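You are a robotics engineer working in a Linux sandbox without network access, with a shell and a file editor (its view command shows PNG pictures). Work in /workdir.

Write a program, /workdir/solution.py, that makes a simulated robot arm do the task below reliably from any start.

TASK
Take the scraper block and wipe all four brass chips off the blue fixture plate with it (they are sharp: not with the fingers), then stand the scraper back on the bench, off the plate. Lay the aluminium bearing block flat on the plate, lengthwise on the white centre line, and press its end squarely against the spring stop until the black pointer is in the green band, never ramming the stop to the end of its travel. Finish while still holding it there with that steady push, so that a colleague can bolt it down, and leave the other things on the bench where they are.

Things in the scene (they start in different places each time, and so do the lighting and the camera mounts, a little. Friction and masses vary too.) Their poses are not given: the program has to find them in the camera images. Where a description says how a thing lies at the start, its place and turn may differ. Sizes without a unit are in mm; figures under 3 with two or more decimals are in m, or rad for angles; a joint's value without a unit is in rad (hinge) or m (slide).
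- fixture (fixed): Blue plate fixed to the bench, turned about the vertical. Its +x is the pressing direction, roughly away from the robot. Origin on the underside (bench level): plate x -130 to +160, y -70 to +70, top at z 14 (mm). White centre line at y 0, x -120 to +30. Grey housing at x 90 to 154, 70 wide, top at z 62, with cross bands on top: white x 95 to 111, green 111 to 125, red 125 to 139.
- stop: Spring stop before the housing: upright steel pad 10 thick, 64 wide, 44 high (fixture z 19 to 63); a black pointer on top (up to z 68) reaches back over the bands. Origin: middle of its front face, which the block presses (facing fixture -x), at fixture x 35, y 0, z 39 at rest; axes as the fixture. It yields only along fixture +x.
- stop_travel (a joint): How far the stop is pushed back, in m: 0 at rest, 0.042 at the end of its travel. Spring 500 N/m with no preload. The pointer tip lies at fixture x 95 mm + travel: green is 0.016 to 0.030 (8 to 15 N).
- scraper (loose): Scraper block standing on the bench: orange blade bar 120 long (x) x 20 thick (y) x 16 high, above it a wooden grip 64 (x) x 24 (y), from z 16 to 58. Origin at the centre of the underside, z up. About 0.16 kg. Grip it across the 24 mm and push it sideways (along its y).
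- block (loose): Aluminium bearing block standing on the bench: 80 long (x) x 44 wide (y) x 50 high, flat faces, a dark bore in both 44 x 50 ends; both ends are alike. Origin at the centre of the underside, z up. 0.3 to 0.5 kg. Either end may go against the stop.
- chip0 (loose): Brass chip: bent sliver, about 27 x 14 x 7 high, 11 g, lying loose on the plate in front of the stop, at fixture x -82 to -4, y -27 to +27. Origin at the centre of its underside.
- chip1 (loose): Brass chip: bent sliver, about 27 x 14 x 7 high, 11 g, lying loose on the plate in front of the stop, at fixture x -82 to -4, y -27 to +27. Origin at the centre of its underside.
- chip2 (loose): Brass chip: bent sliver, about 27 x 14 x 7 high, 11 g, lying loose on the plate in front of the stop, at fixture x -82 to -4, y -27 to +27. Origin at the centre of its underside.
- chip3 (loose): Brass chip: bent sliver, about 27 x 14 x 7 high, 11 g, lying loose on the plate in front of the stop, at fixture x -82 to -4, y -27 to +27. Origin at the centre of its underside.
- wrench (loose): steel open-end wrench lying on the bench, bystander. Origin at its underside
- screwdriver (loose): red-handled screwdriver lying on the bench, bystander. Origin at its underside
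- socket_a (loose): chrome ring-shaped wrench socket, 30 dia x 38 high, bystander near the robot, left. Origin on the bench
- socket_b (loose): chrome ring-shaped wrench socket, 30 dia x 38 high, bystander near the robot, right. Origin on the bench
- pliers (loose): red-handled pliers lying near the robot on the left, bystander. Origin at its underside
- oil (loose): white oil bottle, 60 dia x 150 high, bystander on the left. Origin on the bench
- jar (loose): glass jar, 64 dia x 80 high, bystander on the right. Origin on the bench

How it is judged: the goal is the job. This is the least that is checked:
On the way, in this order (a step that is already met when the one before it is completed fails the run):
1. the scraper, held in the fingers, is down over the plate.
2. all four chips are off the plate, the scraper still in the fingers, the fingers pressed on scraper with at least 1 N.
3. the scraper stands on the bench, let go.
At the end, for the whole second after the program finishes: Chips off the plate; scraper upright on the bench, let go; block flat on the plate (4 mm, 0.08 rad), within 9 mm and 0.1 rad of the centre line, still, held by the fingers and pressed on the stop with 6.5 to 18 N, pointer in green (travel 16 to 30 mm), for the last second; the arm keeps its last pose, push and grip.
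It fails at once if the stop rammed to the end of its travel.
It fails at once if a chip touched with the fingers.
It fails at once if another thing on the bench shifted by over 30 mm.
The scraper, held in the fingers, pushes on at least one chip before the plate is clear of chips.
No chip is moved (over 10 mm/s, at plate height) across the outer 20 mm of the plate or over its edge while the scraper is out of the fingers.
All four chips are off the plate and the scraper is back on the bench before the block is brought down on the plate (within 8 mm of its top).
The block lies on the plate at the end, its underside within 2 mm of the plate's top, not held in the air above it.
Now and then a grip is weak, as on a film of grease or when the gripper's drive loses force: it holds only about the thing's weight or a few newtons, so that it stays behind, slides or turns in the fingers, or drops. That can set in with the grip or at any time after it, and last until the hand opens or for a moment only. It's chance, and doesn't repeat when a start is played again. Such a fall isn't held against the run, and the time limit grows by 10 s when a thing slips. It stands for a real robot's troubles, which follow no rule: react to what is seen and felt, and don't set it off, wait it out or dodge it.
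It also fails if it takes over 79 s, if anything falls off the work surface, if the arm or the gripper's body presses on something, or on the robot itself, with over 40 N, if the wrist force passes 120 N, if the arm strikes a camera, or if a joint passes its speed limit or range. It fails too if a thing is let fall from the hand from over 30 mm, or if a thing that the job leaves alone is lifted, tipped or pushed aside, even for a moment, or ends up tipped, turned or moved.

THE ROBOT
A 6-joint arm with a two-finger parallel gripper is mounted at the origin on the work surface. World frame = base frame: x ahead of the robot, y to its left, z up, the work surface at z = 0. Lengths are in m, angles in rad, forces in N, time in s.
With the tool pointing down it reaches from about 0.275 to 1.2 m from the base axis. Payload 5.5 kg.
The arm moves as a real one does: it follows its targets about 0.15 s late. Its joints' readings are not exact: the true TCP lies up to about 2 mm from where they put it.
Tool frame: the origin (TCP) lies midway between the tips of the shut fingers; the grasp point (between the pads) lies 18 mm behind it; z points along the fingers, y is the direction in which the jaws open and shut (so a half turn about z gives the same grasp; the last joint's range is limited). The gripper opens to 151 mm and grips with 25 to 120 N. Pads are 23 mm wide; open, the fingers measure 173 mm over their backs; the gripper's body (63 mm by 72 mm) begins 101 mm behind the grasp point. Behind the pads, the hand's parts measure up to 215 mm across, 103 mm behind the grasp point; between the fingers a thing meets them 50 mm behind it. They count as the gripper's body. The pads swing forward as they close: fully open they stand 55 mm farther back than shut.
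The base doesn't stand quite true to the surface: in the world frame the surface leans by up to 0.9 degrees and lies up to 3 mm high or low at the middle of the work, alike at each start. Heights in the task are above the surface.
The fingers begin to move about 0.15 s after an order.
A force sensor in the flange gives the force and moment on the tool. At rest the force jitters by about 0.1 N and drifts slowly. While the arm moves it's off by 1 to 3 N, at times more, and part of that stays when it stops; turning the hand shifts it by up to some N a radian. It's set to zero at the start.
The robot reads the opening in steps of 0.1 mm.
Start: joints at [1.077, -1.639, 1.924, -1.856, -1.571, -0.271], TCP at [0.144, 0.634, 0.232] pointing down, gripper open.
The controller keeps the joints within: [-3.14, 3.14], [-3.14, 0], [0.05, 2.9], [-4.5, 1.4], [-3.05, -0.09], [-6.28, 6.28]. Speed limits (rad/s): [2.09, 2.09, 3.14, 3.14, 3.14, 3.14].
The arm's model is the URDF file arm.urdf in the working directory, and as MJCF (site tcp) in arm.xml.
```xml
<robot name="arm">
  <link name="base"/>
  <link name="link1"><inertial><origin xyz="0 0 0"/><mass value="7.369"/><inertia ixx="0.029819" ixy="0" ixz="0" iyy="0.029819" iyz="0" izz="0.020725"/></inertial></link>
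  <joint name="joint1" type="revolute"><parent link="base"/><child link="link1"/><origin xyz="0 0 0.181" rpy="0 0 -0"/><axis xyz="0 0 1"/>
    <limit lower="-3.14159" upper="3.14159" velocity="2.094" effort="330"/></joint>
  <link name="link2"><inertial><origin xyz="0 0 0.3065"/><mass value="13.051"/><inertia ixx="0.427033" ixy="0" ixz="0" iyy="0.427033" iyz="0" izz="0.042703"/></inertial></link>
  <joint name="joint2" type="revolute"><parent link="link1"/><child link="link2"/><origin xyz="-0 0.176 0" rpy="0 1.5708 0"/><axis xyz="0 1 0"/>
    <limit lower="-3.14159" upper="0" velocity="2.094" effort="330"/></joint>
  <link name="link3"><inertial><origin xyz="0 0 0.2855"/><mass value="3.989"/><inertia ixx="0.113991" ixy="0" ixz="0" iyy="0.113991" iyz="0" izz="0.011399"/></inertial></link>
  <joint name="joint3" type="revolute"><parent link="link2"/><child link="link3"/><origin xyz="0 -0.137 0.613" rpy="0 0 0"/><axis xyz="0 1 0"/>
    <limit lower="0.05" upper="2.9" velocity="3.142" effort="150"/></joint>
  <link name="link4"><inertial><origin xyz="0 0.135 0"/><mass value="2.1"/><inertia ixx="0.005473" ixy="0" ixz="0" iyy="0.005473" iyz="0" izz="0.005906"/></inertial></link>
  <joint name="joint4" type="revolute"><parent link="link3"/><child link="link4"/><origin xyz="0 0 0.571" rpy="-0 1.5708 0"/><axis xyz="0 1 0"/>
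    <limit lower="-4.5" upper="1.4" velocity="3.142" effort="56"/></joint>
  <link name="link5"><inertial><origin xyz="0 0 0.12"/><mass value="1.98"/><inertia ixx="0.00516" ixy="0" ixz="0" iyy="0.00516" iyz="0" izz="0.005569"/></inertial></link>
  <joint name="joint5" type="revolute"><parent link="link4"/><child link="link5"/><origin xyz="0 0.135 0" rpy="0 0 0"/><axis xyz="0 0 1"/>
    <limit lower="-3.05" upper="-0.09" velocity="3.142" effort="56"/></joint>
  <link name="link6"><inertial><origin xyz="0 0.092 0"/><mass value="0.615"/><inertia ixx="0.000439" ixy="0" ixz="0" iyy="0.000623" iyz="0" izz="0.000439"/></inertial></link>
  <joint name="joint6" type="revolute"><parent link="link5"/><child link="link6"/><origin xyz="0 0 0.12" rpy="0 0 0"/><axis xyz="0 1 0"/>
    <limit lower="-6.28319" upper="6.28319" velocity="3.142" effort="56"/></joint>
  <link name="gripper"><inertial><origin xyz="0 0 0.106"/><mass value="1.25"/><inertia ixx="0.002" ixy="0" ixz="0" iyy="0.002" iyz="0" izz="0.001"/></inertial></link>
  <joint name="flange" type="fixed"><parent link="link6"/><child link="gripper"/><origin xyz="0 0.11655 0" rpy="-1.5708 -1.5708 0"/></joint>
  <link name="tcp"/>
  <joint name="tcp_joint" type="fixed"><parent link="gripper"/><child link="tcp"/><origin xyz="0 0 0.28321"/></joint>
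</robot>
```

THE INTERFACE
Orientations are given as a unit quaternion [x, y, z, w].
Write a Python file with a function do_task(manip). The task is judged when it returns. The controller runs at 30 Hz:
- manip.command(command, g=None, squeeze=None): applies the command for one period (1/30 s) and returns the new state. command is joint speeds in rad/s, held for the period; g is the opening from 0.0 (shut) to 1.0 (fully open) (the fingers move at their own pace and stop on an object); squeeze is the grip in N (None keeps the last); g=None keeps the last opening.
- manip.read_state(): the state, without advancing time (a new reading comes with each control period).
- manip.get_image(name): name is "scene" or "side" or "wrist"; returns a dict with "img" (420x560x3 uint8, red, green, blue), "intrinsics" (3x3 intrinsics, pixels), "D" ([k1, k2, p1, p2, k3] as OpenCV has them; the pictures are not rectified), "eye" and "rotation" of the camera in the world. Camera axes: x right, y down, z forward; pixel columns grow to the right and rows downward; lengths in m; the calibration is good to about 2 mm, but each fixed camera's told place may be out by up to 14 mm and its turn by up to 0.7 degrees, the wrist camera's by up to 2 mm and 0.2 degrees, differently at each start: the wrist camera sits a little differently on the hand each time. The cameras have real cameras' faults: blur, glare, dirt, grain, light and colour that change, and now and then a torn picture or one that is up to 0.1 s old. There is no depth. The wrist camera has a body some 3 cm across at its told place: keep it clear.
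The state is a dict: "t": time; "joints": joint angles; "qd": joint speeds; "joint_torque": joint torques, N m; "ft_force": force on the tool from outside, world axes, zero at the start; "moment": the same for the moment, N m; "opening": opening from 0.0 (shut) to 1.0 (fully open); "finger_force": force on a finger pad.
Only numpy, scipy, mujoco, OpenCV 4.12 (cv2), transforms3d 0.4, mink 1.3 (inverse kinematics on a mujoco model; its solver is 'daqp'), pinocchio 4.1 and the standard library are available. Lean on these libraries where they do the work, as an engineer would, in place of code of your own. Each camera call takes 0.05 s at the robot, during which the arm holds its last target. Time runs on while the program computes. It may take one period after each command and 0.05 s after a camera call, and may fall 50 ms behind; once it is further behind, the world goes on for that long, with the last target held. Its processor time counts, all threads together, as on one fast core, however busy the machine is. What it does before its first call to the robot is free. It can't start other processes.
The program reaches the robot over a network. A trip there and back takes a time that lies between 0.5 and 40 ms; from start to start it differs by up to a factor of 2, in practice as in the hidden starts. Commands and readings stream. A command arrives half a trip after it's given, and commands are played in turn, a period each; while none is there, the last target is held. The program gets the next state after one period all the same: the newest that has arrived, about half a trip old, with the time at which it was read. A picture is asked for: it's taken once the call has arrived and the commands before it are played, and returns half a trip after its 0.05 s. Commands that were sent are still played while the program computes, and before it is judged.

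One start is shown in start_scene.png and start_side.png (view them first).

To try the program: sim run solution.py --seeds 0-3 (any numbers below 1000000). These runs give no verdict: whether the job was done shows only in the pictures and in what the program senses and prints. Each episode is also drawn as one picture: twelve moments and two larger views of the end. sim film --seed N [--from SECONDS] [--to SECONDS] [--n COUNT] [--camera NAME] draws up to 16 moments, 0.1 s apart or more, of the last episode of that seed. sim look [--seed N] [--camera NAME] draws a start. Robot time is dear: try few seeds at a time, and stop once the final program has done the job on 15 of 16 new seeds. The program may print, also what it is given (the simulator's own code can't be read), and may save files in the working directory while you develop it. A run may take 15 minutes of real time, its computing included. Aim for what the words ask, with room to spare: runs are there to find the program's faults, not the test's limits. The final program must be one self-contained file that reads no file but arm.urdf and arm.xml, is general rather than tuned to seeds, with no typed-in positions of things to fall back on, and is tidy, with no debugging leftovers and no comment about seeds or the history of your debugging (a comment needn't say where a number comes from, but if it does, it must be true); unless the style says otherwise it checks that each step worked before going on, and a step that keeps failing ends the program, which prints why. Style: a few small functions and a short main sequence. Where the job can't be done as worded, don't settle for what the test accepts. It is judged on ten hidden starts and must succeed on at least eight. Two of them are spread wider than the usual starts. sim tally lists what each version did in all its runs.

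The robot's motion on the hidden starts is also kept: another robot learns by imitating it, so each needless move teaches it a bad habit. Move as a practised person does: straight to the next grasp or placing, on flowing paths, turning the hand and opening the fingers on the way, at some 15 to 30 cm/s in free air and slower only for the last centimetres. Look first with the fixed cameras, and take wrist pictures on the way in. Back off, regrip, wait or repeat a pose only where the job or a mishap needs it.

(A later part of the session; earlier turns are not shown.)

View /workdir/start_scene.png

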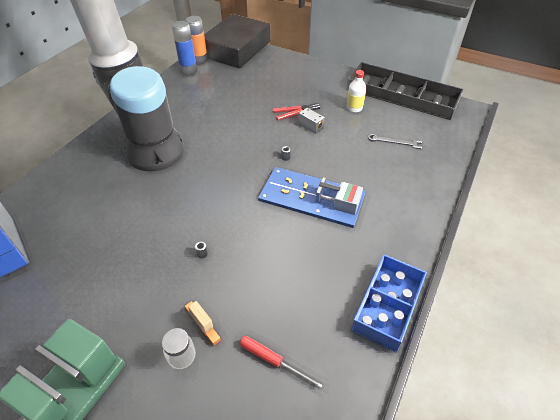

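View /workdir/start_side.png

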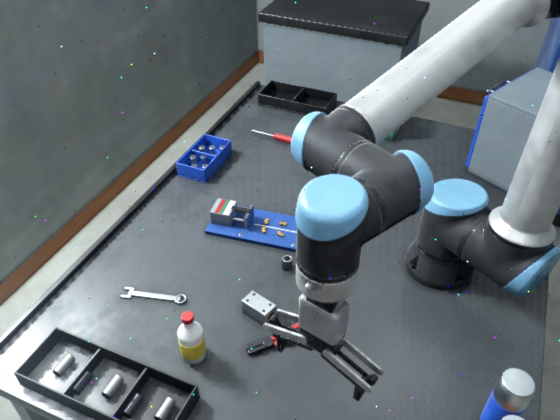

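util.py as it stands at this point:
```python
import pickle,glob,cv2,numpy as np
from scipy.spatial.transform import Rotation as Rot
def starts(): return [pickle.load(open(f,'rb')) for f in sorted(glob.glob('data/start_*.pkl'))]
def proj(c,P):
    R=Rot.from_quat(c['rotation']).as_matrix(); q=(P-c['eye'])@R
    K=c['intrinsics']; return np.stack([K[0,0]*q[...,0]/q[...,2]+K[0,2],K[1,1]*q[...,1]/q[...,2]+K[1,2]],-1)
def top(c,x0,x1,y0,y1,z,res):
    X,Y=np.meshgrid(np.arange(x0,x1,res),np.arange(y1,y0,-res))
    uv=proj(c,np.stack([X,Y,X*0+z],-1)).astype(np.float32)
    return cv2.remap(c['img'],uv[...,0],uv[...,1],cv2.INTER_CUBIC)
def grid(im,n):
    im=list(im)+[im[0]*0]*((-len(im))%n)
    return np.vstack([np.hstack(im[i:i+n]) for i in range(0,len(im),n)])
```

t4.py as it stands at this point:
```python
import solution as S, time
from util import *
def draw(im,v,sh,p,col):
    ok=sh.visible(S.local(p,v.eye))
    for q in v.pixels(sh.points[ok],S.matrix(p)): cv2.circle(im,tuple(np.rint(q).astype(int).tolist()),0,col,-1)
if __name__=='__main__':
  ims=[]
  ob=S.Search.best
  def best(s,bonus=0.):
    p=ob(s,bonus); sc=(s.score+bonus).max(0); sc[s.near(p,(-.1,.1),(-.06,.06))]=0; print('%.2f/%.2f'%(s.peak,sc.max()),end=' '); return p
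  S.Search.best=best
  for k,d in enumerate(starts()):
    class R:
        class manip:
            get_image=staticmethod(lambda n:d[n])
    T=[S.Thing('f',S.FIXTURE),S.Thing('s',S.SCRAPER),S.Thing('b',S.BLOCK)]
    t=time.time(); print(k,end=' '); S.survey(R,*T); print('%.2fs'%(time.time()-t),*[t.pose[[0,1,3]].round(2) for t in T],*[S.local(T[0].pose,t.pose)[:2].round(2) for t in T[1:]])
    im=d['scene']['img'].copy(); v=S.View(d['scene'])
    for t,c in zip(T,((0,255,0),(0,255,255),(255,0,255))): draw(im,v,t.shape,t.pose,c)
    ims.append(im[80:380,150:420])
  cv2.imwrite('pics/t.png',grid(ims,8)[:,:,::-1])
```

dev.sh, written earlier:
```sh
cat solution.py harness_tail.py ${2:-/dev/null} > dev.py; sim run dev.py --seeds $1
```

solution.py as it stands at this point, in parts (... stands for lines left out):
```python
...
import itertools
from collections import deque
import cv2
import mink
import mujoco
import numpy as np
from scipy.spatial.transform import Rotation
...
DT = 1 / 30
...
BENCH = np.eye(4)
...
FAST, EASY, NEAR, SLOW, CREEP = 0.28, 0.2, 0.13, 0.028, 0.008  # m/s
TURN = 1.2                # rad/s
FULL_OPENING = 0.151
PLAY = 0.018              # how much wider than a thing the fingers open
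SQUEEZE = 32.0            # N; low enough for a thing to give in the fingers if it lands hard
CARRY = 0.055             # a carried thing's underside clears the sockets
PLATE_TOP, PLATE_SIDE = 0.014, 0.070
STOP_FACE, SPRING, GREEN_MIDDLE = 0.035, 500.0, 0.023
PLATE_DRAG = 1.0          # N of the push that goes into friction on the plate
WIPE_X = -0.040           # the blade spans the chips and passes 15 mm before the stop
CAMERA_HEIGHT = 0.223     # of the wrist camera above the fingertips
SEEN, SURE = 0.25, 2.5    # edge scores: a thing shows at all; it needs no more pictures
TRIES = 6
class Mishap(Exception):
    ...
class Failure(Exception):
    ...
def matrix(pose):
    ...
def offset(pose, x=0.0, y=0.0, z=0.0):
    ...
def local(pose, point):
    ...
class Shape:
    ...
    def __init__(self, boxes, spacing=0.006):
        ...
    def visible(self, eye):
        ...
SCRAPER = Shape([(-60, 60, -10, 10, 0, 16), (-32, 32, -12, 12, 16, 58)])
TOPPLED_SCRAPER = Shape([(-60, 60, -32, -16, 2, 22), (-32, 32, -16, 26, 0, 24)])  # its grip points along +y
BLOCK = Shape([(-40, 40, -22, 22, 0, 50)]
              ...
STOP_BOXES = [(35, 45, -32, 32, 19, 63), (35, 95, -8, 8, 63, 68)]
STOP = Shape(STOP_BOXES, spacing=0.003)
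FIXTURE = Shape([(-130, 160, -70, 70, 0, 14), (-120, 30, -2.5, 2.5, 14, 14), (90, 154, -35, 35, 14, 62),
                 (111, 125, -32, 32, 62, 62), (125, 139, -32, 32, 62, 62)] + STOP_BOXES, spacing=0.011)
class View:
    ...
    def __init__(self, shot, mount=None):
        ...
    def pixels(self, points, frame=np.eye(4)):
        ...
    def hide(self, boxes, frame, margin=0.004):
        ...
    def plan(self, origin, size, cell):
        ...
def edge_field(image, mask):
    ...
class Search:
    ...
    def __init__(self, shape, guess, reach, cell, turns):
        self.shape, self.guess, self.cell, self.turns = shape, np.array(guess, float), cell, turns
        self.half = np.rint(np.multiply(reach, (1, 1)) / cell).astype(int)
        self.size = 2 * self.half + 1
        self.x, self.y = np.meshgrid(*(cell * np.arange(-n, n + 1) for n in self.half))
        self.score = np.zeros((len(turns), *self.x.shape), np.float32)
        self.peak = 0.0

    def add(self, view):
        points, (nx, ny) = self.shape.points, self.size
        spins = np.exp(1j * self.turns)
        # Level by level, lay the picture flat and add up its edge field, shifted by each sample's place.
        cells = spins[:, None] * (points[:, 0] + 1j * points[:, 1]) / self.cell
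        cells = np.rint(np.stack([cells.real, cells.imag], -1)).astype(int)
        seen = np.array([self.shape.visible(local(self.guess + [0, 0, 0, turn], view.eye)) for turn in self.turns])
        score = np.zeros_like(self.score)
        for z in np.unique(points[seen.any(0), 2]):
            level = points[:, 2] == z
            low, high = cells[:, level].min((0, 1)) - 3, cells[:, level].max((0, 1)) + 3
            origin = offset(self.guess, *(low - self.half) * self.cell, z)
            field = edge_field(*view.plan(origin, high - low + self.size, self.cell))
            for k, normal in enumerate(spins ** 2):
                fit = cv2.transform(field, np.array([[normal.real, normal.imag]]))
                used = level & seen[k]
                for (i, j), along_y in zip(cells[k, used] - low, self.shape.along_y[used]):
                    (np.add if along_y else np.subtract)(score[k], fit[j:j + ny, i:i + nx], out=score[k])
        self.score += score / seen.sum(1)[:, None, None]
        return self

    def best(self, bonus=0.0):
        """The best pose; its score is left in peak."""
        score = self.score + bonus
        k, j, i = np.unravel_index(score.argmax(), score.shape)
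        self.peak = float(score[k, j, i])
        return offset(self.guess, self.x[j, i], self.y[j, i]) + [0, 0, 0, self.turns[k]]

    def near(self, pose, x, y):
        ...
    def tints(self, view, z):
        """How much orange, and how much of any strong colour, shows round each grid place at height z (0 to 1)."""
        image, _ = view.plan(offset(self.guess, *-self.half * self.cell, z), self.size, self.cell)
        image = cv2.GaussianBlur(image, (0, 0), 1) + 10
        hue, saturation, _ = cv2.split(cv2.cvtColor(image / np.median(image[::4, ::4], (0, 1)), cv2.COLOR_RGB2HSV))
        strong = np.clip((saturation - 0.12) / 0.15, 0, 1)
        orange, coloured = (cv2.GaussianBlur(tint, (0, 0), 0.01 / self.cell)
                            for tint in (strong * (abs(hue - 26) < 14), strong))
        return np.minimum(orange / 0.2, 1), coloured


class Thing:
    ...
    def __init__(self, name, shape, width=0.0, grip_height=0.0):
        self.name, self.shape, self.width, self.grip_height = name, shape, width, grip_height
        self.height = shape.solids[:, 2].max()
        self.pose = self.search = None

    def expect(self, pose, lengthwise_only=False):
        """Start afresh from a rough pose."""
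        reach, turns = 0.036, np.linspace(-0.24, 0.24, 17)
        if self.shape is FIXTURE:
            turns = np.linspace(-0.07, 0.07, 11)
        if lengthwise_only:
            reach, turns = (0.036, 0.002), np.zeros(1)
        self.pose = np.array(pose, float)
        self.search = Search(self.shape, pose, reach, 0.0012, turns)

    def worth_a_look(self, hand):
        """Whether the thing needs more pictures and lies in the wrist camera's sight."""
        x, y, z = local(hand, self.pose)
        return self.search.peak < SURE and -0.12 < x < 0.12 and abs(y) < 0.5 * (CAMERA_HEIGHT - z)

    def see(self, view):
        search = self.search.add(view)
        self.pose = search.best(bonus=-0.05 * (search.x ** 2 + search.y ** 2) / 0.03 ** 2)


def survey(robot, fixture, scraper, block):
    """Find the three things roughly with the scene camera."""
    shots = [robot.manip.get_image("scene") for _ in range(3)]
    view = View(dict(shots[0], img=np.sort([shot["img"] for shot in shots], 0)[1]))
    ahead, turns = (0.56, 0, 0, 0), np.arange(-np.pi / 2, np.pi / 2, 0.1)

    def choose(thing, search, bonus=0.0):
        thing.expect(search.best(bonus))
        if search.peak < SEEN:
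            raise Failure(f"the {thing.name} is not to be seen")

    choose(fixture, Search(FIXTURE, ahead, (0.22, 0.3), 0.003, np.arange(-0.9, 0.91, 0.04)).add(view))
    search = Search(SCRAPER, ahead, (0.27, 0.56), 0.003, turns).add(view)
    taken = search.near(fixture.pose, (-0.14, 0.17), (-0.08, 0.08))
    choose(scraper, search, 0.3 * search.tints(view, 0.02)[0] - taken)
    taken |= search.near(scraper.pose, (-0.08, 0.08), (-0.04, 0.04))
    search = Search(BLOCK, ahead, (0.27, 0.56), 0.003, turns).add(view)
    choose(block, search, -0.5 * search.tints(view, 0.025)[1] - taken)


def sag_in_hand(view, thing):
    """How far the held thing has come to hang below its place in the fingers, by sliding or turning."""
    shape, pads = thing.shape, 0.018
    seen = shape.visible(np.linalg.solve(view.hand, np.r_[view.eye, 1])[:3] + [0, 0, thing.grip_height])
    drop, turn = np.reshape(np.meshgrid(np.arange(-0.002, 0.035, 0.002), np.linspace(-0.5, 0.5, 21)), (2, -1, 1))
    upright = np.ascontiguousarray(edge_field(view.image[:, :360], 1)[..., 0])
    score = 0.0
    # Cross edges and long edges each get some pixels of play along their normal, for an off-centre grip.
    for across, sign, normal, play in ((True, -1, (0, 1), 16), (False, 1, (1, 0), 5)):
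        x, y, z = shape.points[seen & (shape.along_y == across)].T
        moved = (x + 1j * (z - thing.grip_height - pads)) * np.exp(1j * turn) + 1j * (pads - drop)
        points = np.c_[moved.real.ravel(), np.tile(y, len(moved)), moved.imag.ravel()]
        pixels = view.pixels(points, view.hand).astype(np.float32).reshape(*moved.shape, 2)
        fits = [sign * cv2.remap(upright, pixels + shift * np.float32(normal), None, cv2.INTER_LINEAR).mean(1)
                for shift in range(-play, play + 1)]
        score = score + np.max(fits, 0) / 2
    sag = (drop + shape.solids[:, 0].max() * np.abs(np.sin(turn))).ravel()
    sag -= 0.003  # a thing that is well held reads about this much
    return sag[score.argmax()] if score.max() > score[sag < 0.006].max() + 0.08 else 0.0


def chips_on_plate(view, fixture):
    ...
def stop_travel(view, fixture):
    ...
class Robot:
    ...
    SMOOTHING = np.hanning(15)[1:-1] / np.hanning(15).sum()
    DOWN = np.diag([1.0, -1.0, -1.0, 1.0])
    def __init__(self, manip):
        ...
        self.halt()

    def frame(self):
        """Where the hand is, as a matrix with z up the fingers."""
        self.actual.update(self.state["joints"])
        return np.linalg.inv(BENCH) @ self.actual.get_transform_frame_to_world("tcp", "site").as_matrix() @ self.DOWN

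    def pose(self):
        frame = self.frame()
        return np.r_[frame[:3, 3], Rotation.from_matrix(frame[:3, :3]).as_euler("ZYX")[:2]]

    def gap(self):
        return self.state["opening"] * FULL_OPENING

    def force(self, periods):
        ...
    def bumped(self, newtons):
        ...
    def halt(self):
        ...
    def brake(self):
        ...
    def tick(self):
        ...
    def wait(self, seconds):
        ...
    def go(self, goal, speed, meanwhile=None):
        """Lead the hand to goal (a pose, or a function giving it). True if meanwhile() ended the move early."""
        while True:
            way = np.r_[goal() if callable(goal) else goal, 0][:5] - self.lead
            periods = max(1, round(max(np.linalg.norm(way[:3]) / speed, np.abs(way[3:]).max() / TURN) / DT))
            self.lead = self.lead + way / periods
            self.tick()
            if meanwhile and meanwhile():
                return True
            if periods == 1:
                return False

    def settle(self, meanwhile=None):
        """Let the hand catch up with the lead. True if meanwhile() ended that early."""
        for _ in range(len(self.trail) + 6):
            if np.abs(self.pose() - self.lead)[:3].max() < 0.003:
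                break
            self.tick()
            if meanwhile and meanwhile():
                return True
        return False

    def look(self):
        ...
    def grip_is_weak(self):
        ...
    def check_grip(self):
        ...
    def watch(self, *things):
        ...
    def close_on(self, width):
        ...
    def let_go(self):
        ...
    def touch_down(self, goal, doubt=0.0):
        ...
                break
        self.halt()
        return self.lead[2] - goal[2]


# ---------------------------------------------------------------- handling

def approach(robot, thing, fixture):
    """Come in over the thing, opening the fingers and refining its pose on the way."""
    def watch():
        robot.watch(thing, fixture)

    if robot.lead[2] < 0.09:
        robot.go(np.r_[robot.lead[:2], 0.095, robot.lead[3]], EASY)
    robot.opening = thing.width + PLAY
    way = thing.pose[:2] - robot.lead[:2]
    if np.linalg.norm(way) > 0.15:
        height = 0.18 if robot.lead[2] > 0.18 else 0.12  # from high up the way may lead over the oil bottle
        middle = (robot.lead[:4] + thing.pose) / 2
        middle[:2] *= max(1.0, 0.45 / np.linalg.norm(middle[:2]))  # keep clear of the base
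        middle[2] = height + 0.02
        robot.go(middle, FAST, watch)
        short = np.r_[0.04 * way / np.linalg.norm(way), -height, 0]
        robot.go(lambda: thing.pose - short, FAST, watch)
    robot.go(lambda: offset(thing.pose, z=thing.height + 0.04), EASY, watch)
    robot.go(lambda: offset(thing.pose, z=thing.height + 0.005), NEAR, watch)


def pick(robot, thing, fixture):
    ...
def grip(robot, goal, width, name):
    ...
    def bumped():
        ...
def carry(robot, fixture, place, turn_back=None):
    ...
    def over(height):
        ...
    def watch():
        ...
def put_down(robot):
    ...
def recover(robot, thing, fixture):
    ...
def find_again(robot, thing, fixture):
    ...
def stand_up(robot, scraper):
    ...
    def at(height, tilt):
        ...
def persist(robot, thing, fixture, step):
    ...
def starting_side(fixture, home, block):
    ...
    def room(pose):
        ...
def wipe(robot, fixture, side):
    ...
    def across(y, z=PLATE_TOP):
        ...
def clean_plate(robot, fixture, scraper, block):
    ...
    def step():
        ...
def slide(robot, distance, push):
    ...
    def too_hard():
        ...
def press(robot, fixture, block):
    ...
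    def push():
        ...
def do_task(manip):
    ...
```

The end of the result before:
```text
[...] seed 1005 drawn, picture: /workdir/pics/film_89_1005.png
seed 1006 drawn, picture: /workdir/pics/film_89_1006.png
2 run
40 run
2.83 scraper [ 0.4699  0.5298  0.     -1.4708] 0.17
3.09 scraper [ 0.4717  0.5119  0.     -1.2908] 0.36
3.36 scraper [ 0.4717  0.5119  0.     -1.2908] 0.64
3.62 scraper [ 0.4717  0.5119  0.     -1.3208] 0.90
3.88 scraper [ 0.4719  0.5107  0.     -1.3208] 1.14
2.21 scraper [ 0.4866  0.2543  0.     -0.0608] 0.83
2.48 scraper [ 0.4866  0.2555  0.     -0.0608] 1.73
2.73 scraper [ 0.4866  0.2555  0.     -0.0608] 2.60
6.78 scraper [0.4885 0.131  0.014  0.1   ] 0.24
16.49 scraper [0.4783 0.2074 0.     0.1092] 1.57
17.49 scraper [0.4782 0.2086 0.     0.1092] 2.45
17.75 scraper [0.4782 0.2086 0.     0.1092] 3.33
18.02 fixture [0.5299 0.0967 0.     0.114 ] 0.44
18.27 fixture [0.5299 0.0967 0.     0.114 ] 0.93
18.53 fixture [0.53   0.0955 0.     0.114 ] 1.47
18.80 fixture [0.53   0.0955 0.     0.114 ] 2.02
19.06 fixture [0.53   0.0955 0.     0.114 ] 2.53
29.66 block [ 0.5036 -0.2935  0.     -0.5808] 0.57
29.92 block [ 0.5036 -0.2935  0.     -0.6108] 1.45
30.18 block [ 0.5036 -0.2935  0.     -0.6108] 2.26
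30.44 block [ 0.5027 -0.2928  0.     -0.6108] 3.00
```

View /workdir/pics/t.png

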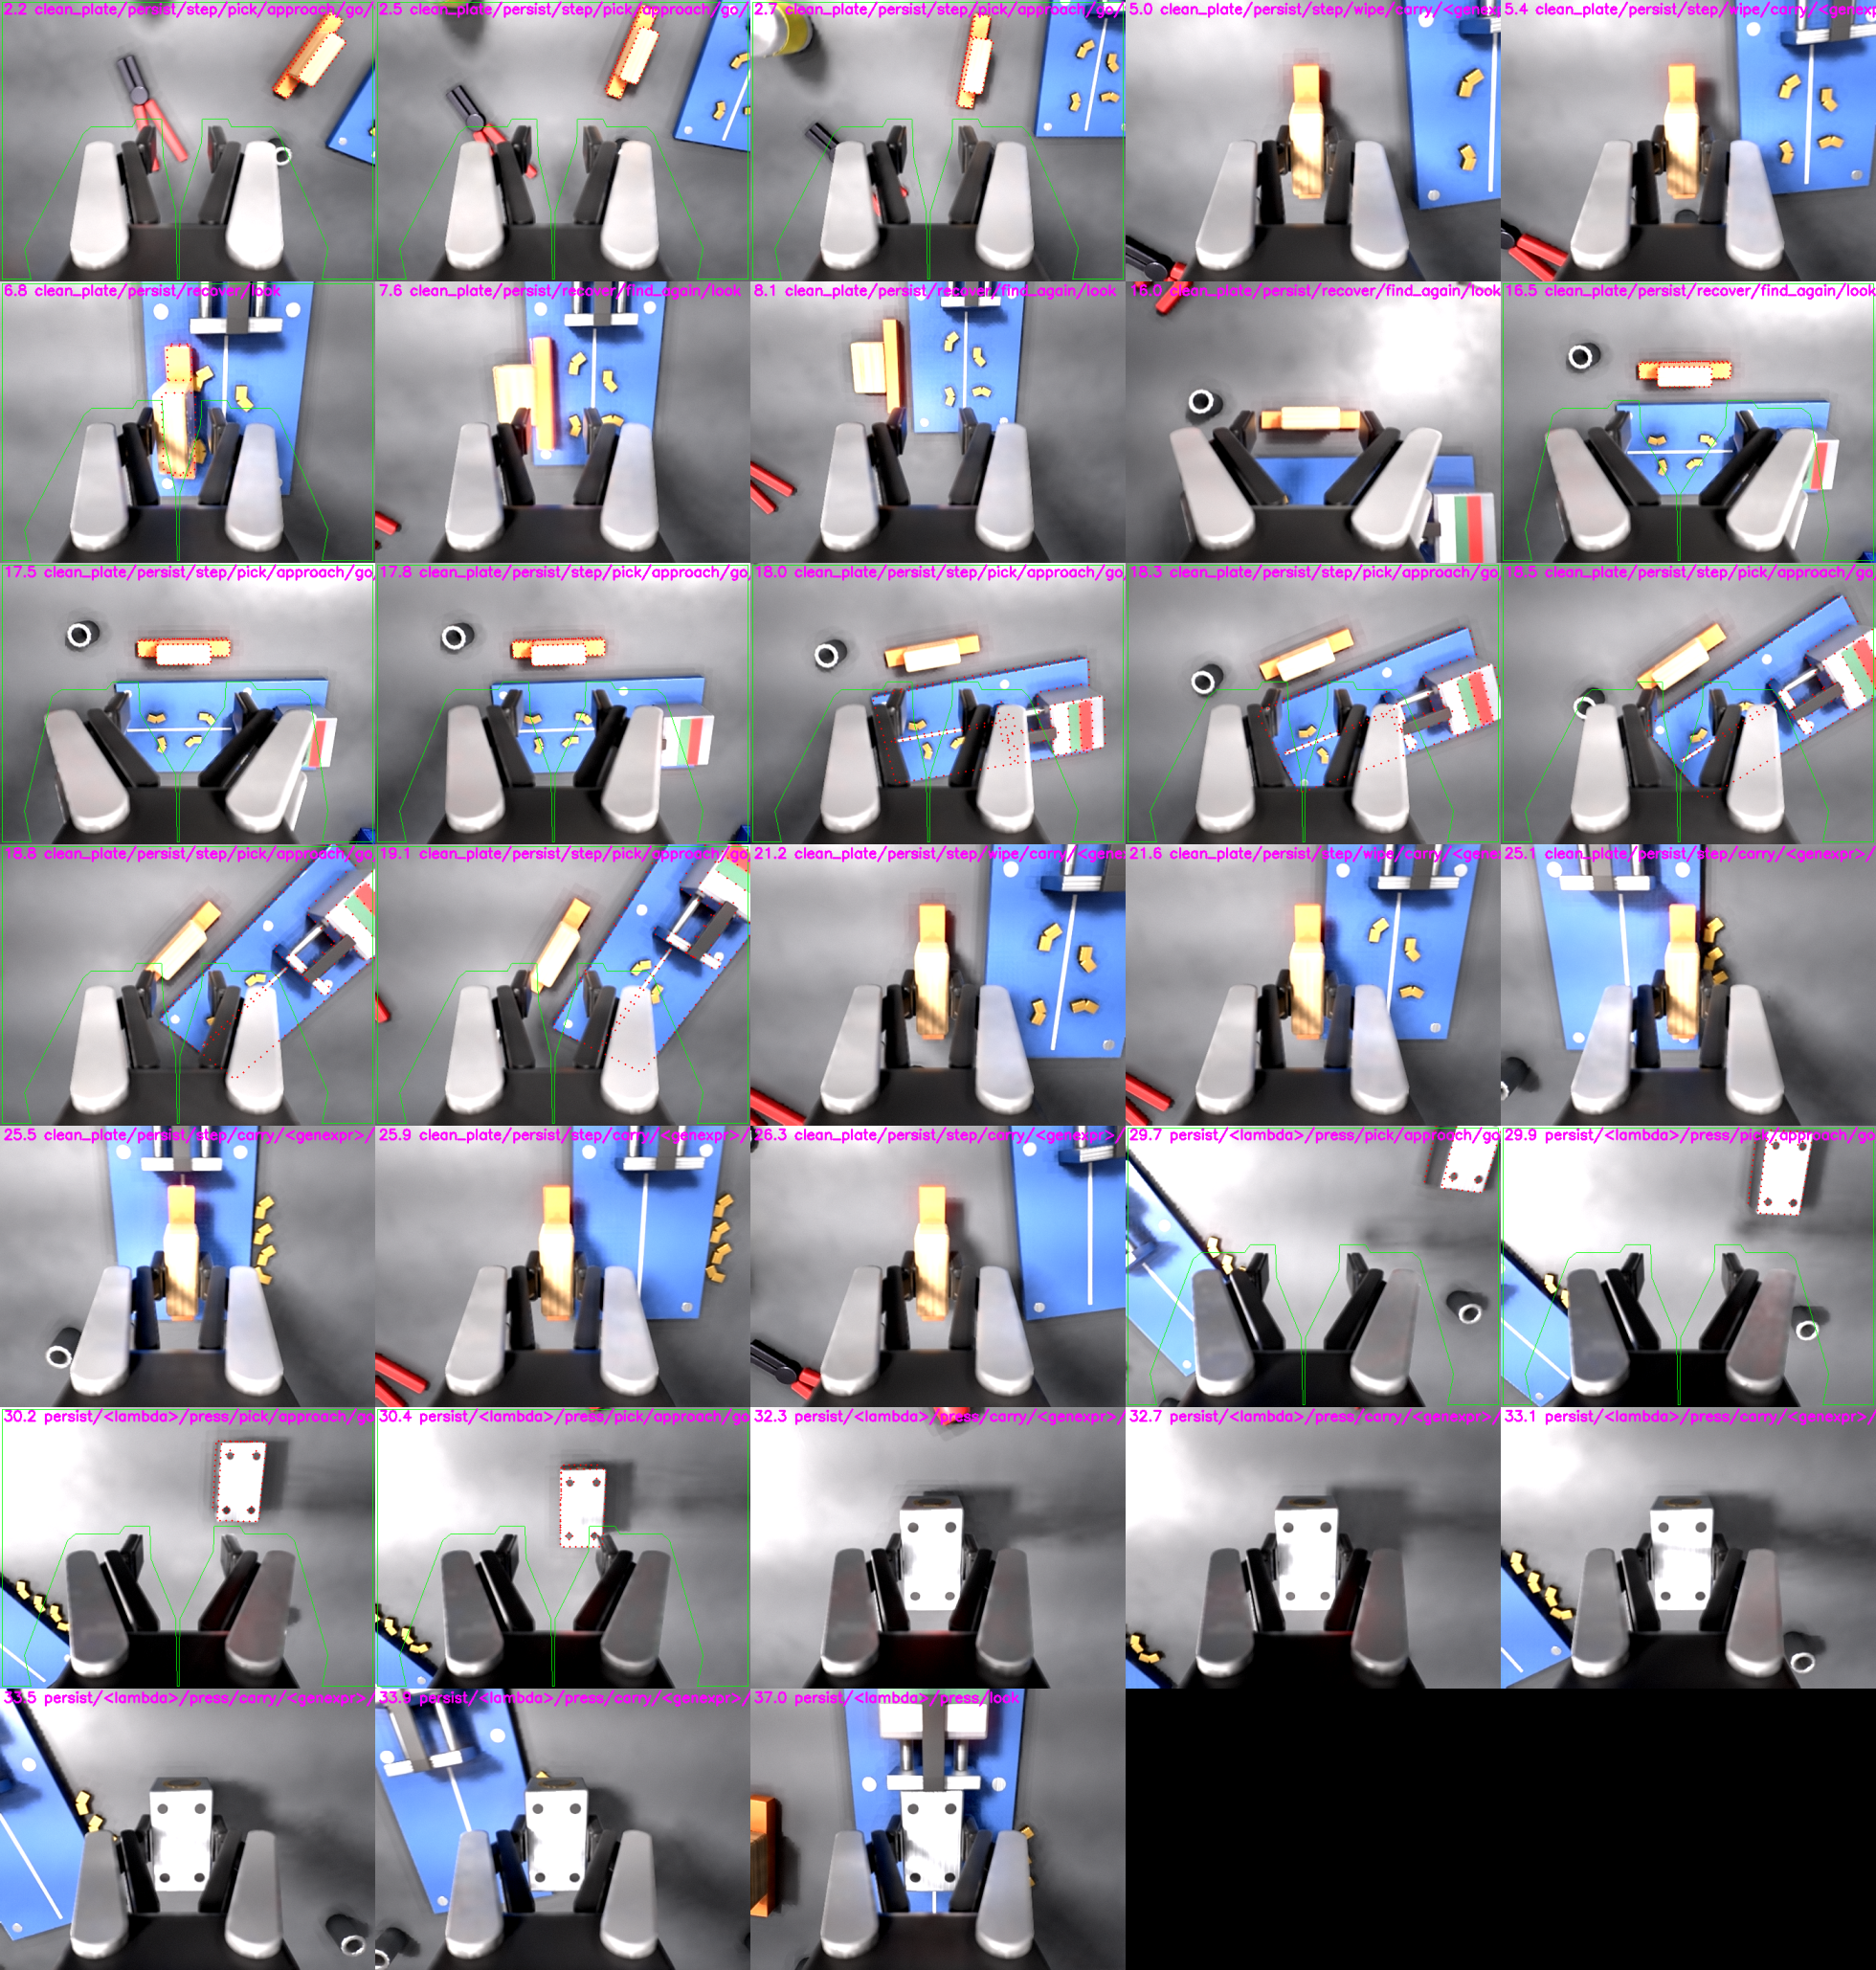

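```bash
cd /workdir; cat > t9.py <<'E'
import sys,types
from util import *
from multiprocessing import Pool
src=open('solution.py').read()
def variant(bal,floor,ow,sat):
    s=src.replace("+ 300)","+ %d)"%floor).replace("0.3 * search.tints(view, 0.02)","%f * search.tints(view, 0.02)"%ow).replace("(saturation - 0.12) / 0.15","(saturation - %f) / %f"%sat)
    if bal:
        s=s.replace("(np.add if along_y else np.subtract)(score[k], fit[j:j + ny, i:i + nx], out=score[k])","score[k] += fit[j:j + ny, i:i + nx] * np.float32((%f/(seen[k]&self.shape.along_y).sum()) if along_y else -%f/(seen[k]&~self.shape.along_y).sum())"%(bal,1-bal)).replace("score / seen.sum(1)[:, None, None]","score")
    m=types.ModuleType('m'); exec(s,m.__dict__); return m
D=starts()
def run(a):
    S=variant(*a); out=[]; ob=S.Search.best; rec=[]
    def best(s,bonus=0.):
        p=ob(s,bonus); sc=(s.score+bonus).max(0); sc[s.near(p,(-.08,.08),(-.05,.05))]=0; rec.append((*p[[0,1,3]],s.peak,sc.max())); return p
    S.Search.best=best
    for d in D:
        class R:
            class manip: get_image=staticmethod(lambda n:d[n])
        S.survey(R,S.Thing('f',S.FIXTURE),S.Thing('s',S.SCRAPER),S.Thing('b',S.BLOCK))
    return np.array(rec).reshape(-1,3,5)
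V=[(0,300,.3,(.12,.15)),(.5,300,.3,(.12,.15)),(.5,100,.3,(.06,.1)),(0,100,.3,(.06,.1)),(.5,100,.2,(.06,.1)),(.4,40,.2,(.06,.1)),(.5,100,.1,(.06,.1)),(.6,100,.2,(.06,.1))]
R=np.array(Pool(4).map(run,V)); T=np.median(R,0); np.save('data/truth.npy',T)
for a,r in zip(V,R):
    ok=np.linalg.norm(r[...,:2]-T[...,:2],axis=-1)<.015; m=np.where(ok,r[...,3]-r[...,4],-1)
    print(a,*['| '+' '.join('%d:%.2f'%(i,m[i,k]) for i in np.argsort(m[:,k])[:4])+' lo %.2f'%r[:,k,3].min() for k in range(3)])
E
python t9.py
```

```text
(0, 300, 0.3, (0.12, 0.15)) | 73:0.18 65:0.20 55:0.23 4:0.25 lo 0.47 | 48:-1.00 79:-1.00 77:0.18 52:0.21 lo 0.56 | 37:-1.00 71:-1.00 1:0.10 65:0.12 lo 0.44
(0.5, 300, 0.3, (0.12, 0.15)) | 73:0.15 65:0.19 55:0.19 1:0.22 lo 0.48 | 79:0.00 48:0.03 52:0.23 45:0.24 lo 0.44 | 37:-1.00 71:-1.00 1:0.09 65:0.11 lo 0.39
(0.5, 100, 0.3, (0.06, 0.1)) | 73:0.15 55:0.19 65:0.21 1:0.22 lo 0.48 | 79:-1.00 27:0.18 36:0.20 32:0.20 lo 0.55 | 71:0.02 13:0.03 37:0.08 82:0.09 lo 0.33
(0, 100, 0.3, (0.06, 0.1)) | 73:0.19 65:0.21 55:0.23 4:0.25 lo 0.48 | 79:-1.00 48:0.15 45:0.17 77:0.18 lo 0.58 | 71:0.00 13:0.03 37:0.05 25:0.09 lo 0.33
(0.5, 100, 0.2, (0.06, 0.1)) | 73:0.15 55:0.19 65:0.21 1:0.22 lo 0.48 | 79:0.02 32:0.17 27:0.18 36:0.20 lo 0.47 | 71:0.02 13:0.03 37:0.08 82:0.09 lo 0.33
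(0.4, 40, 0.2, (0.06, 0.1)) | 73:0.19 65:0.22 55:0.23 4:0.25 lo 0.48 | 79:0.07 48:0.21 32:0.22 45:0.23 lo 0.49 | 71:0.00 13:0.03 37:0.06 65:0.09 lo 0.33
(0.5, 100, 0.1, (0.06, 0.1)) | 73:0.15 55:0.19 65:0.21 1:0.22 lo 0.48 | 79:0.01 32:0.14 88:0.16 52:0.16 lo 0.46 | 71:0.02 13:0.03 37:0.08 82:0.09 lo 0.33
(0.6, 100, 0.2, (0.06, 0.1)) | 73:0.12 55:0.16 65:0.18 79:0.19 lo 0.47 | 79:-1.00 27:0.09 36:0.10 32:0.12 lo 0.48 | 71:-1.00 13:0.04 82:0.04 1:0.05 lo 0.36
```

```bash
cd /workdir; python - <<'E'
import solution as S
from util import *; from t4 import draw
D=starts(); T=np.load('data/truth.npy'); ims=[]
for k in(79,71,37,13,82,65):
    v=S.View(D[k]['scene']); im=D[k]['scene']['img'].copy(); im2=im.copy()
    class R:
        class manip: get_image=staticmethod(lambda n:D[k][n])
    th=[S.Thing('f',S.FIXTURE),S.Thing('s',S.SCRAPER),S.Thing('b',S.BLOCK)]; S.survey(R,*th)
    for t,c in zip(th[1:],((0,255,255),(255,0,255))): cv2.circle(im,tuple(v.pixels([t.pose[:3]])[0].astype(int).tolist()),25,c)
    print(k,T[k].round(2).tolist())
    ims+=[im,D[k]['side']['img']]
cv2.imwrite('pics/t.png',grid(ims,4)[:,:,::-1])
E
```

View /workdir/pics/t.png

```text
79 [[0.56, 0.02, -0.06, 0.53, 0.3], [0.55, 0.34, -0.07, 0.48, 0.46], [0.45, -0.41, 0.03, 0.69, 0.37]]
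71 [[0.61, -0.01, 0.14, 0.78, 0.38], [0.49, 0.26, -0.27, 0.94, 0.65], [0.58, 0.51, 0.43, 0.33, 0.32]]
37 [[0.6, -0.05, 0.14, 0.59, 0.33], [0.43, -0.24, -0.17, 0.92, 0.39], [0.53, 0.26, 0.33, 0.46, 0.38]]
13 [[0.55, 0.15, -0.18, 0.65, 0.38], [0.53, -0.4, -0.77, 0.9, 0.41], [0.4, 0.4, 0.33, 0.48, 0.45]]
82 [[0.66, 0.11, 0.06, 0.51, 0.27], [0.6, -0.42, 0.13, 0.92, 0.37], [0.61, 0.4, 0.33, 0.47, 0.38]]
65 [[0.61, -0.02, -0.22, 0.53, 0.32], [0.42, -0.32, 0.23, 0.93, 0.42], [0.52, 0.2, 0.33, 0.44, 0.35]]
```

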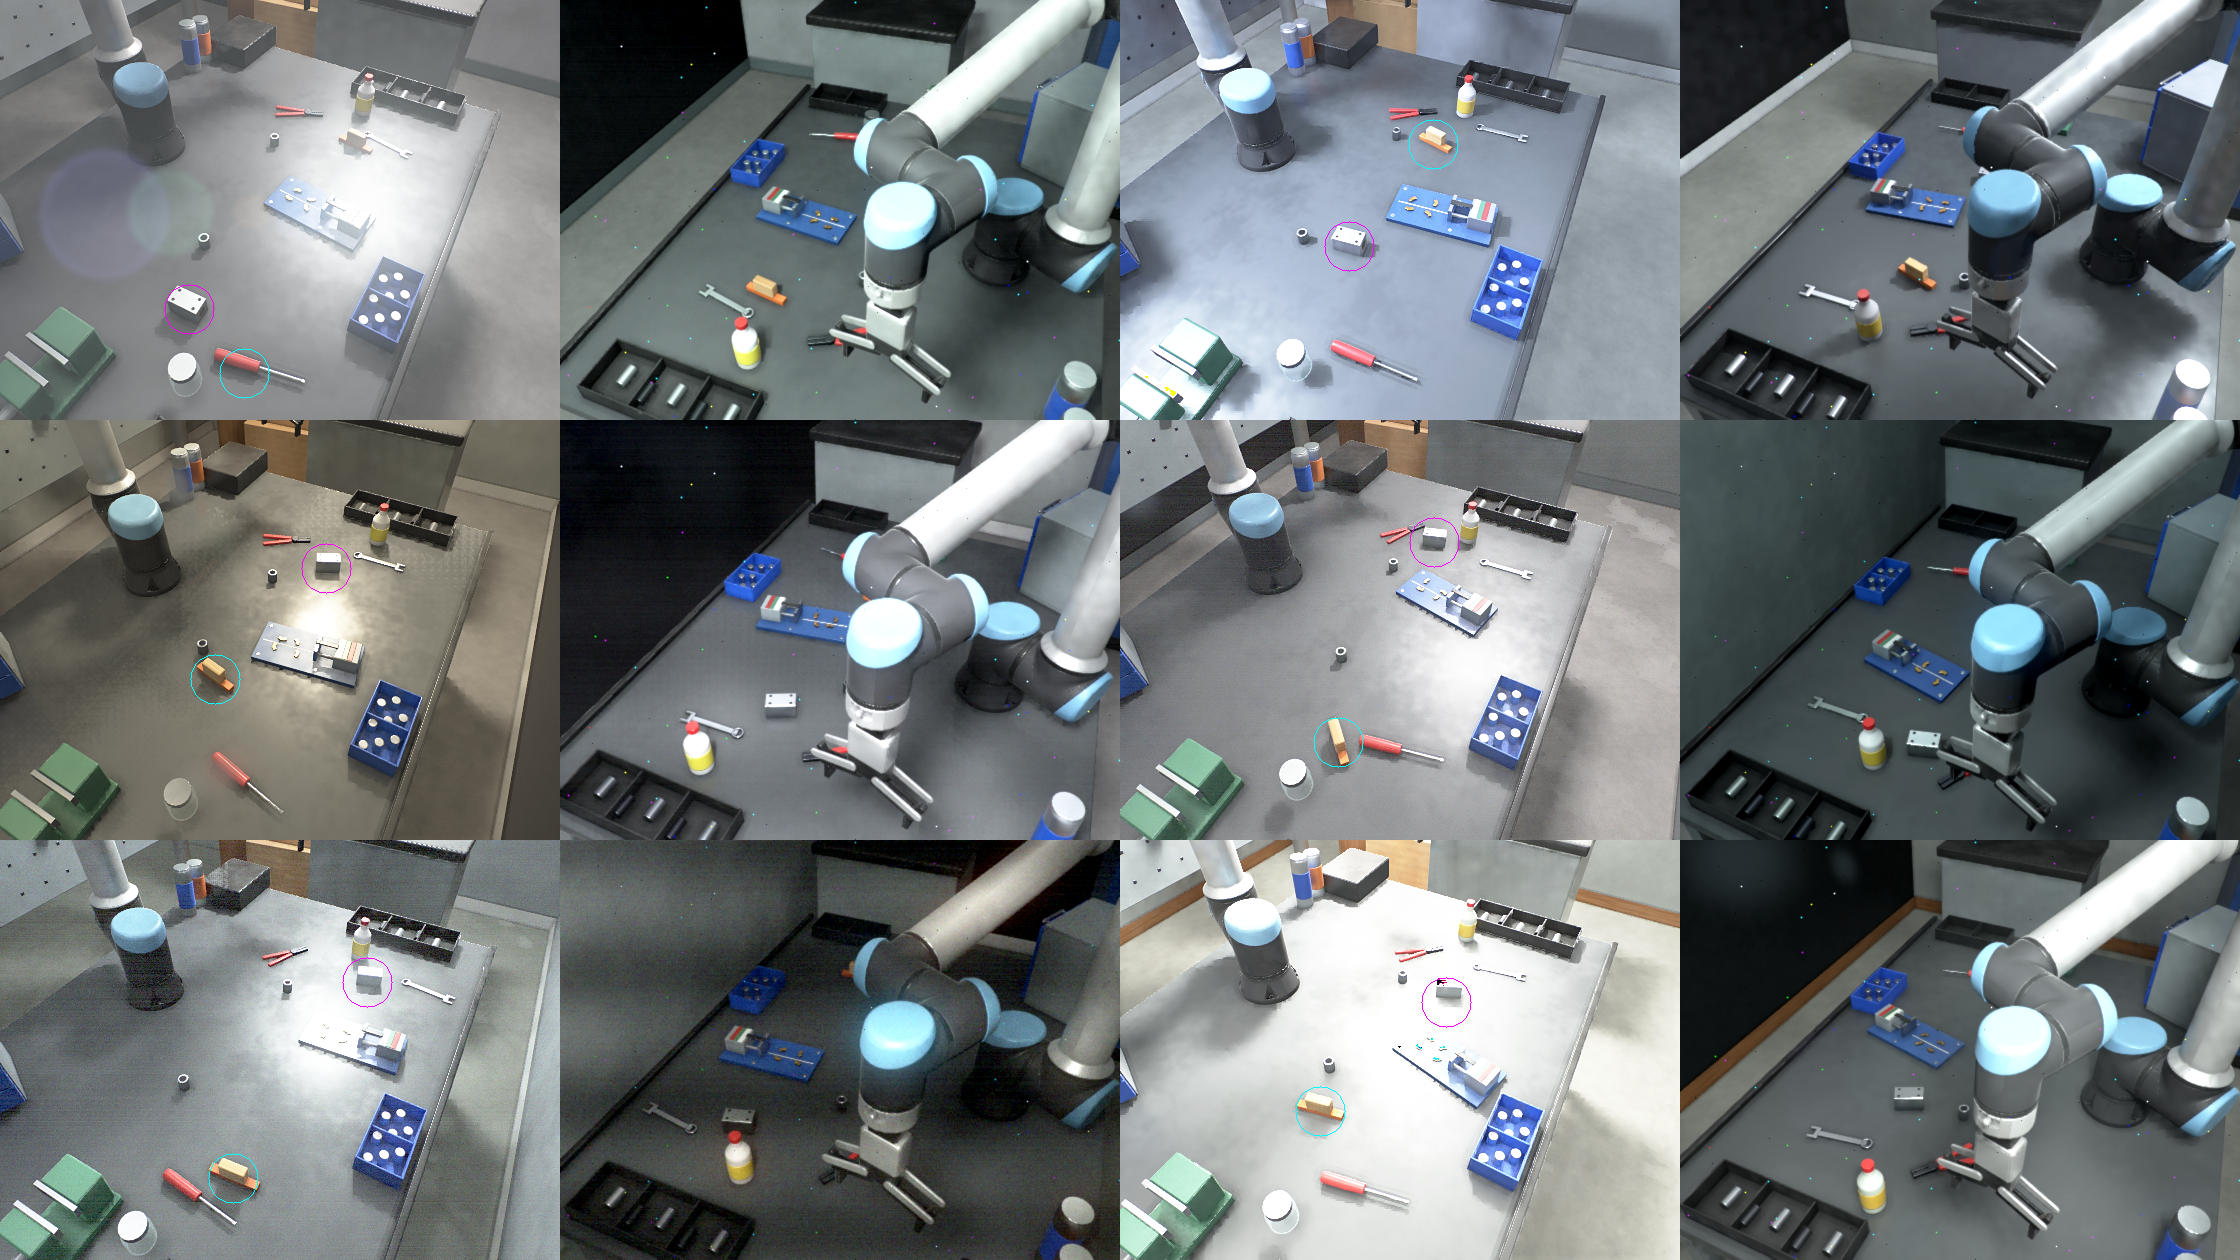

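```bash
cd /workdir; python - <<'E'
s=open('solution.py').read()
def rep(a,b):
    global s
    assert s.count(a)==1,a
    s=s.replace(a,b)
def between(a,b,new):
    global s
    i=s.index(a); j=s.index(b,i)
    s=s[:i]+new+s[j:]
rep("+ 300)","+ 100)")
rep('''        strong = np.clip((saturation - 0.12) / 0.15, 0, 1)
        orange, coloured = (cv2.GaussianBlur(tint, (0, 0), 0.01 / self.cell)
                            for tint in (strong * (abs(hue - 26) < 14), strong))
''','''        orange = np.clip((saturation - 0.07) / 0.1, 0, 1) * (abs(hue - 26) < 14)
        coloured = np.clip((saturation - 0.18) / 0.15, 0, 1)
        orange, coloured = (cv2.GaussianBlur(tint, (0, 0), 0.01 / self.cell) for tint in (orange, coloured))
''')
rep('''        self.pose = self.search = None
''','''        self.pose = self.search = None
        self.rivals = []  # other places where the fixed cameras think it might be
''')
rep("        self.pose = np.array(pose, float)\n","        self.pose, self.clearest = np.array(pose, float), 0.0\n")
rep('''        self.pose = self.search = None
''','''        self.pose = self.search = None
        self.clearest = 0.0  # the most that one wrist picture has added to its score
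''')
rep('''        return self.search.peak < SURE and -0.12 < x < 0.12 and abs(y) < 0.5 * (CAMERA_HEIGHT - z)
''','''        spare = 0.08 if self.shape is FIXTURE else 0.0  # a part of the plate is enough
        return self.search.peak < SURE and -0.12 < x < 0.12 + spare and abs(y) < 0.5 * (CAMERA_HEIGHT - z) + spare
''')
rep('''        search = self.search.add(view)
        self.pose = search.best(bonus=-0.05 * (search.x ** 2 + search.y ** 2) / 0.03 ** 2)
''','''        search, before = self.search.add(view), self.search.peak
        self.pose = search.best(bonus=-0.05 * (search.x ** 2 + search.y ** 2) / 0.03 ** 2)
        self.clearest = max(self.clearest, search.peak - before)
''')
between("def survey(","def sag_in_hand",'''def likely_places(search, bonus, side):
    """The best places of a scene search, best first, checked in the side view where the arm doesn't hide them."""
    places = []
    for _ in range(4):
        pose = search.best(bonus)
        score = search.peak
        column, row = np.clip(side.pixels([pose[:3] + [0, 0, 0.025]])[0], 0, np.array(side.mask.shape[::-1]) - 1)
        if side.mask[int(row), int(column)]:
            check = Search(search.shape, pose, 0.045, 0.002, np.linspace(-0.15, 0.15, 5)).add(side, masked=False)
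            score += (check.score.max() - search.score[:, search.near(pose, *[(-0.004, 0.004)] * 2)].max()) / 2
        places.append((score, pose))
        bonus = bonus - search.near(pose, (-0.07, 0.07), (-0.05, 0.05))
    return sorted(places, key=lambda place: -place[0])


def survey(robot, fixture, scraper, block):
    """Find the three things roughly with the fixed cameras."""
    shots = [robot.manip.get_image("scene") for _ in range(3)]
    scene = View(dict(shots[0], img=np.sort([shot["img"] for shot in shots], 0)[1]))
    side = View(robot.manip.get_image("side"))
    for link in itertools.pairwise(robot.joint_places()):
        side.hide(np.repeat(link, 2).reshape(2, 3, 2), np.eye(4), margin=0.06)

    middle = (0.56, 0, 0, 0)
    search = Search(FIXTURE, middle, (0.22, 0.3), 0.003, np.arange(-0.9, 0.91, 0.04)).add(scene)
    fixture.expect(search.best())
    if search.peak < SEEN:
        raise Failure("the fixture is not to be seen")
    for thing in (scraper, block):
        search = Search(thing.shape, middle, (0.27, 0.56), 0.003, np.arange(-np.pi / 2, np.pi / 2, 0.1)).add(scene)
        orange, coloured = search.tints(scene, 0.02)
        bonus = 0.2 * orange if thing is scraper else -0.4 * coloured - 0.1 * orange
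        bonus -= search.near(fixture.pose, (-0.14, 0.17), (-0.08, 0.08))
        if thing is block:
            bonus -= search.near(scraper.pose, (-0.08, 0.08), (-0.04, 0.04))
        (best, pose), *others = likely_places(search, bonus, side)
        if best < SEEN:
            raise Failure(f"the {thing.name} is not to be seen")
        thing.expect(pose)
        thing.rivals = [pose for score, pose in others if score > best - 0.15]


''')
rep("    def add(self, view):","    def add(self, view, masked=True):")
rep("            field = edge_field(*view.plan(origin, high - low + self.size, self.cell))","            image, mask = view.plan(origin, high - low + self.size, self.cell)\n            field = edge_field(image, mask if masked else 1)")
rep('''    def pose(self):
        frame''','''    def joint_places(self):
        """The arm's joints and the fingertips, from the base out."""
        tips = self.frame()[:3, 3]
        return [np.zeros(3), *self.actual.data.xpos[1:], tips]

    def pose(self):
        frame''')
open('solution.py','w').write(s)
E
cat > t9.py <<'E'
import sys,types
from util import *
from multiprocessing import Pool
src=open('solution.py').read()
D=starts()
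def run(a):
    s=src
    for x,y in a: assert x in s,x; s=s.replace(x,y)
    S=types.ModuleType('m'); exec(s,S.__dict__); rec=[]; lp=S.likely_places
    def f(*a):
        r=lp(*a); rec.append((*r[0][1][[0,1,3]],r[0][0],r[1][0])); return r
    S.likely_places=f
    for d in D:
        class M:
            get_image=staticmethod(lambda n:d[n]); read_state=staticmethod(lambda:d['s'])
        S.survey(S.Robot(M),S.Thing('f',S.FIXTURE),S.Thing('s',S.SCRAPER),S.Thing('b',S.BLOCK))
    return np.array(rec).reshape(-1,2,5)
bal=[("(np.add if along_y else np.subtract)(score[k], fit[j:j + ny, i:i + nx], out=score[k])","score[k] += fit[j:j + ny, i:i + nx] * np.float32((.4/(seen[k]&self.shape.along_y).sum()) if along_y else -.6/(seen[k]&~self.shape.along_y).sum())"),("score / seen.sum(1)[:, None, None]","score")]
V=[[],bal,[(" - 0.1 * orange","")],[("0.2 * orange if","0.3 * orange if")]]
R=np.array(Pool(4).map(run,V)); T=np.load('data/truth.npy')[:,1:]
for a,r in zip(V,R):
    ok=np.linalg.norm(r[...,:2]-T[...,:2],axis=-1)<.015; m=r[...,3]-r[...,4]
    print(*['| '+' '.join('%d:%.2f'%(i,m[i,k]) for i in np.argsort(m[:,k])[:6])+' lo %.2f'%r[:,k,3].min() for k in range(2)],'differs',[(int(i),int(k),r[i,k,:2].round(2).tolist()) for i,k in np.argwhere(~ok)])
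E
python t9.py
```

```text
| 79:0.08 48:0.17 17:0.25 34:0.25 33:0.25 35:0.27 lo 0.66 | 82:0.12 40:0.12 16:0.14 87:0.14 50:0.15 54:0.16 lo 0.45 differs [(37, 1, [0.52, 0.31]), (71, 1, [0.45, -0.22])]
| 45:0.14 79:0.22 48:0.23 84:0.23 34:0.27 1:0.30 lo 0.64 | 82:0.12 40:0.13 87:0.14 16:0.14 50:0.15 31:0.16 lo 0.45 differs [(37, 1, [0.52, 0.31]), (71, 1, [0.45, -0.22])]
| 79:0.08 48:0.17 17:0.25 34:0.25 33:0.25 35:0.27 lo 0.66 | 82:0.12 40:0.12 16:0.14 87:0.14 54:0.16 31:0.16 lo 0.45 differs [(37, 1, [0.52, 0.31]), (71, 1, [0.45, -0.22])]
| 48:0.22 79:0.23 74:0.24 34:0.25 39:0.27 35:0.28 lo 0.81 | 82:0.12 40:0.12 16:0.14 87:0.14 50:0.15 54:0.16 lo 0.45 differs [(37, 1, [0.52, 0.31]), (71, 1, [0.45, -0.22]), (79, 0, [0.57, 0.35])]
```

```bash
cd /workdir; python - <<'E'
s=open('solution.py').read()
def rep(a,b):
    global s
    assert s.count(a)==1,a
    s=s.replace(a,b)
rep("0.2 * orange if thing is scraper else -0.4 * coloured - 0.1 * orange","0.3 * orange if thing is scraper else -0.4 * coloured")
rep("        self.peak = 0.0\n","        self.peak = self.fit = 0.0\n")
rep('''its score is left in peak."""''','''its score is left in peak, and without the bonus in fit."""''')
rep("self.peak = float(score[k, j, i])","self.peak, self.fit = float(score[k, j, i]), float(self.score[k, j, i])")
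rep("search.score[:, search.near(pose, *[(-0.004, 0.004)] * 2)].max()","search.fit")
rep("        thing.rivals = [pose for score, pose in others if score > best - 0.15]\n","""        rivals = [place for score, place in others if score > best - 0.12]
        thing.rivals = rivals and rivals + [pose]  # if none shows clearly from near by, the first is the best bet
""")
rep("reach, turns = 0.036, np.linspace(-0.24","reach, turns = 0.042, np.linspace(-0.24")
rep("            turns = np.linspace(-0.07, 0.07, 11)","            reach, turns = 0.034, np.linspace(-0.07, 0.07, 11)")
rep('''def approach(''','''def make_sure(robot, thing, shown):
    """Unless shown() holds after the pictures taken on the way, stop and take a few more; returns shown()."""
    for _ in range(3):
        if not shown():
            robot.settle()
            thing.see(robot.look())
    return shown()


def approach(''')
rep('''        height = 0.18 if robot.lead[2] > 0.18 else 0.12  # from high up the way may lead over the oil bottle
''','''        height = 0.18 if robot.lead[2] > 0.17 or thing.rivals else 0.12  # the way may lead over the oil bottle
''')
rep('''    robot.go(lambda: offset(thing.pose, z=thing.height + 0.04), EASY, watch)
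''','''    if thing.rivals and not make_sure(robot, thing, lambda: thing.clearest > 0.35):
        print(f"that isn't the {thing.name}: trying the next place")
        thing.expect(thing.rivals.pop(0))
        return approach(robot, thing, fixture)
    thing.rivals = []
    robot.go(lambda: offset(thing.pose, z=thing.height + 0.04), EASY, watch)
''')
rep('''        return False
    error = ''','''        return False
    if not make_sure(robot, fixture, lambda: fixture.search.peak > 1.5 * SEEN):
        raise Failure("the plate doesn't show in the wrist camera")
    error = ''')
open('solution.py','w').write(s)
E
cat > inj_rival.py <<'E'
_survey=survey
def survey(robot,fixture,scraper,block):
    _survey(robot,fixture,scraper,block)
    true=scraper.pose; scraper.expect([.47,.52,0,-1.4]); scraper.rivals=[true,scraper.pose]
E
awk 'length>120' solution.py; sed -i 's/^V=.*/V=[[]]/' t9.py; python t9.py; sh dev.sh 1005-1006; sh dev.sh 1006 inj_rival.py
```

```text
| 48:0.22 79:0.23 74:0.23 34:0.24 39:0.27 35:0.28 lo 0.81 | 82:0.09 40:0.12 16:0.14 87:0.14 5:0.15 54:0.15 lo 0.45 differs [(37, 1, [0.52, 0.31]), (71, 1, [0.45, -0.22]), (79, 0, [0.57, 0.35])]
seed 1005: ran (23.87 s, 0.68 s of it while the program computed)
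  peaks (forces smoothed over 0.04 s; joint_speed as a share of its limit): {'wrist_N': 16.95, 'joint_speed': 0.3}
  printed:
    holding the block on the stop: 23 mm, 11.7 N
    log 55204
seed 1006: ran (28.65 s, 0.33 s of it while the program computed)
  peaks (forces smoothed over 0.04 s; joint_speed as a share of its limit): {'wrist_N': 17.33, 'joint_speed': 0.34}
  printed:
    holding the block on the stop: 21 mm, 10.7 N
    log 94645
seed 1005 drawn, picture: /workdir/pics/film_131_1005.png
seed 1006 drawn, picture: /workdir/pics/film_131_1006.png
2 run
seed 1006: ran (31.57 s, 0.76 s of it while the program computed)
  peaks (forces smoothed over 0.04 s; joint_speed as a share of its limit): {'wrist_N': 17.43, 'joint_speed': 0.37}
  printed:
    that isn't the scraper: trying the next place
    holding the block on the stop: 22 mm, 10.9 N
    log 94645
seed 1006 drawn, picture: /workdir/pics/film_132_1006.png
1 run
```

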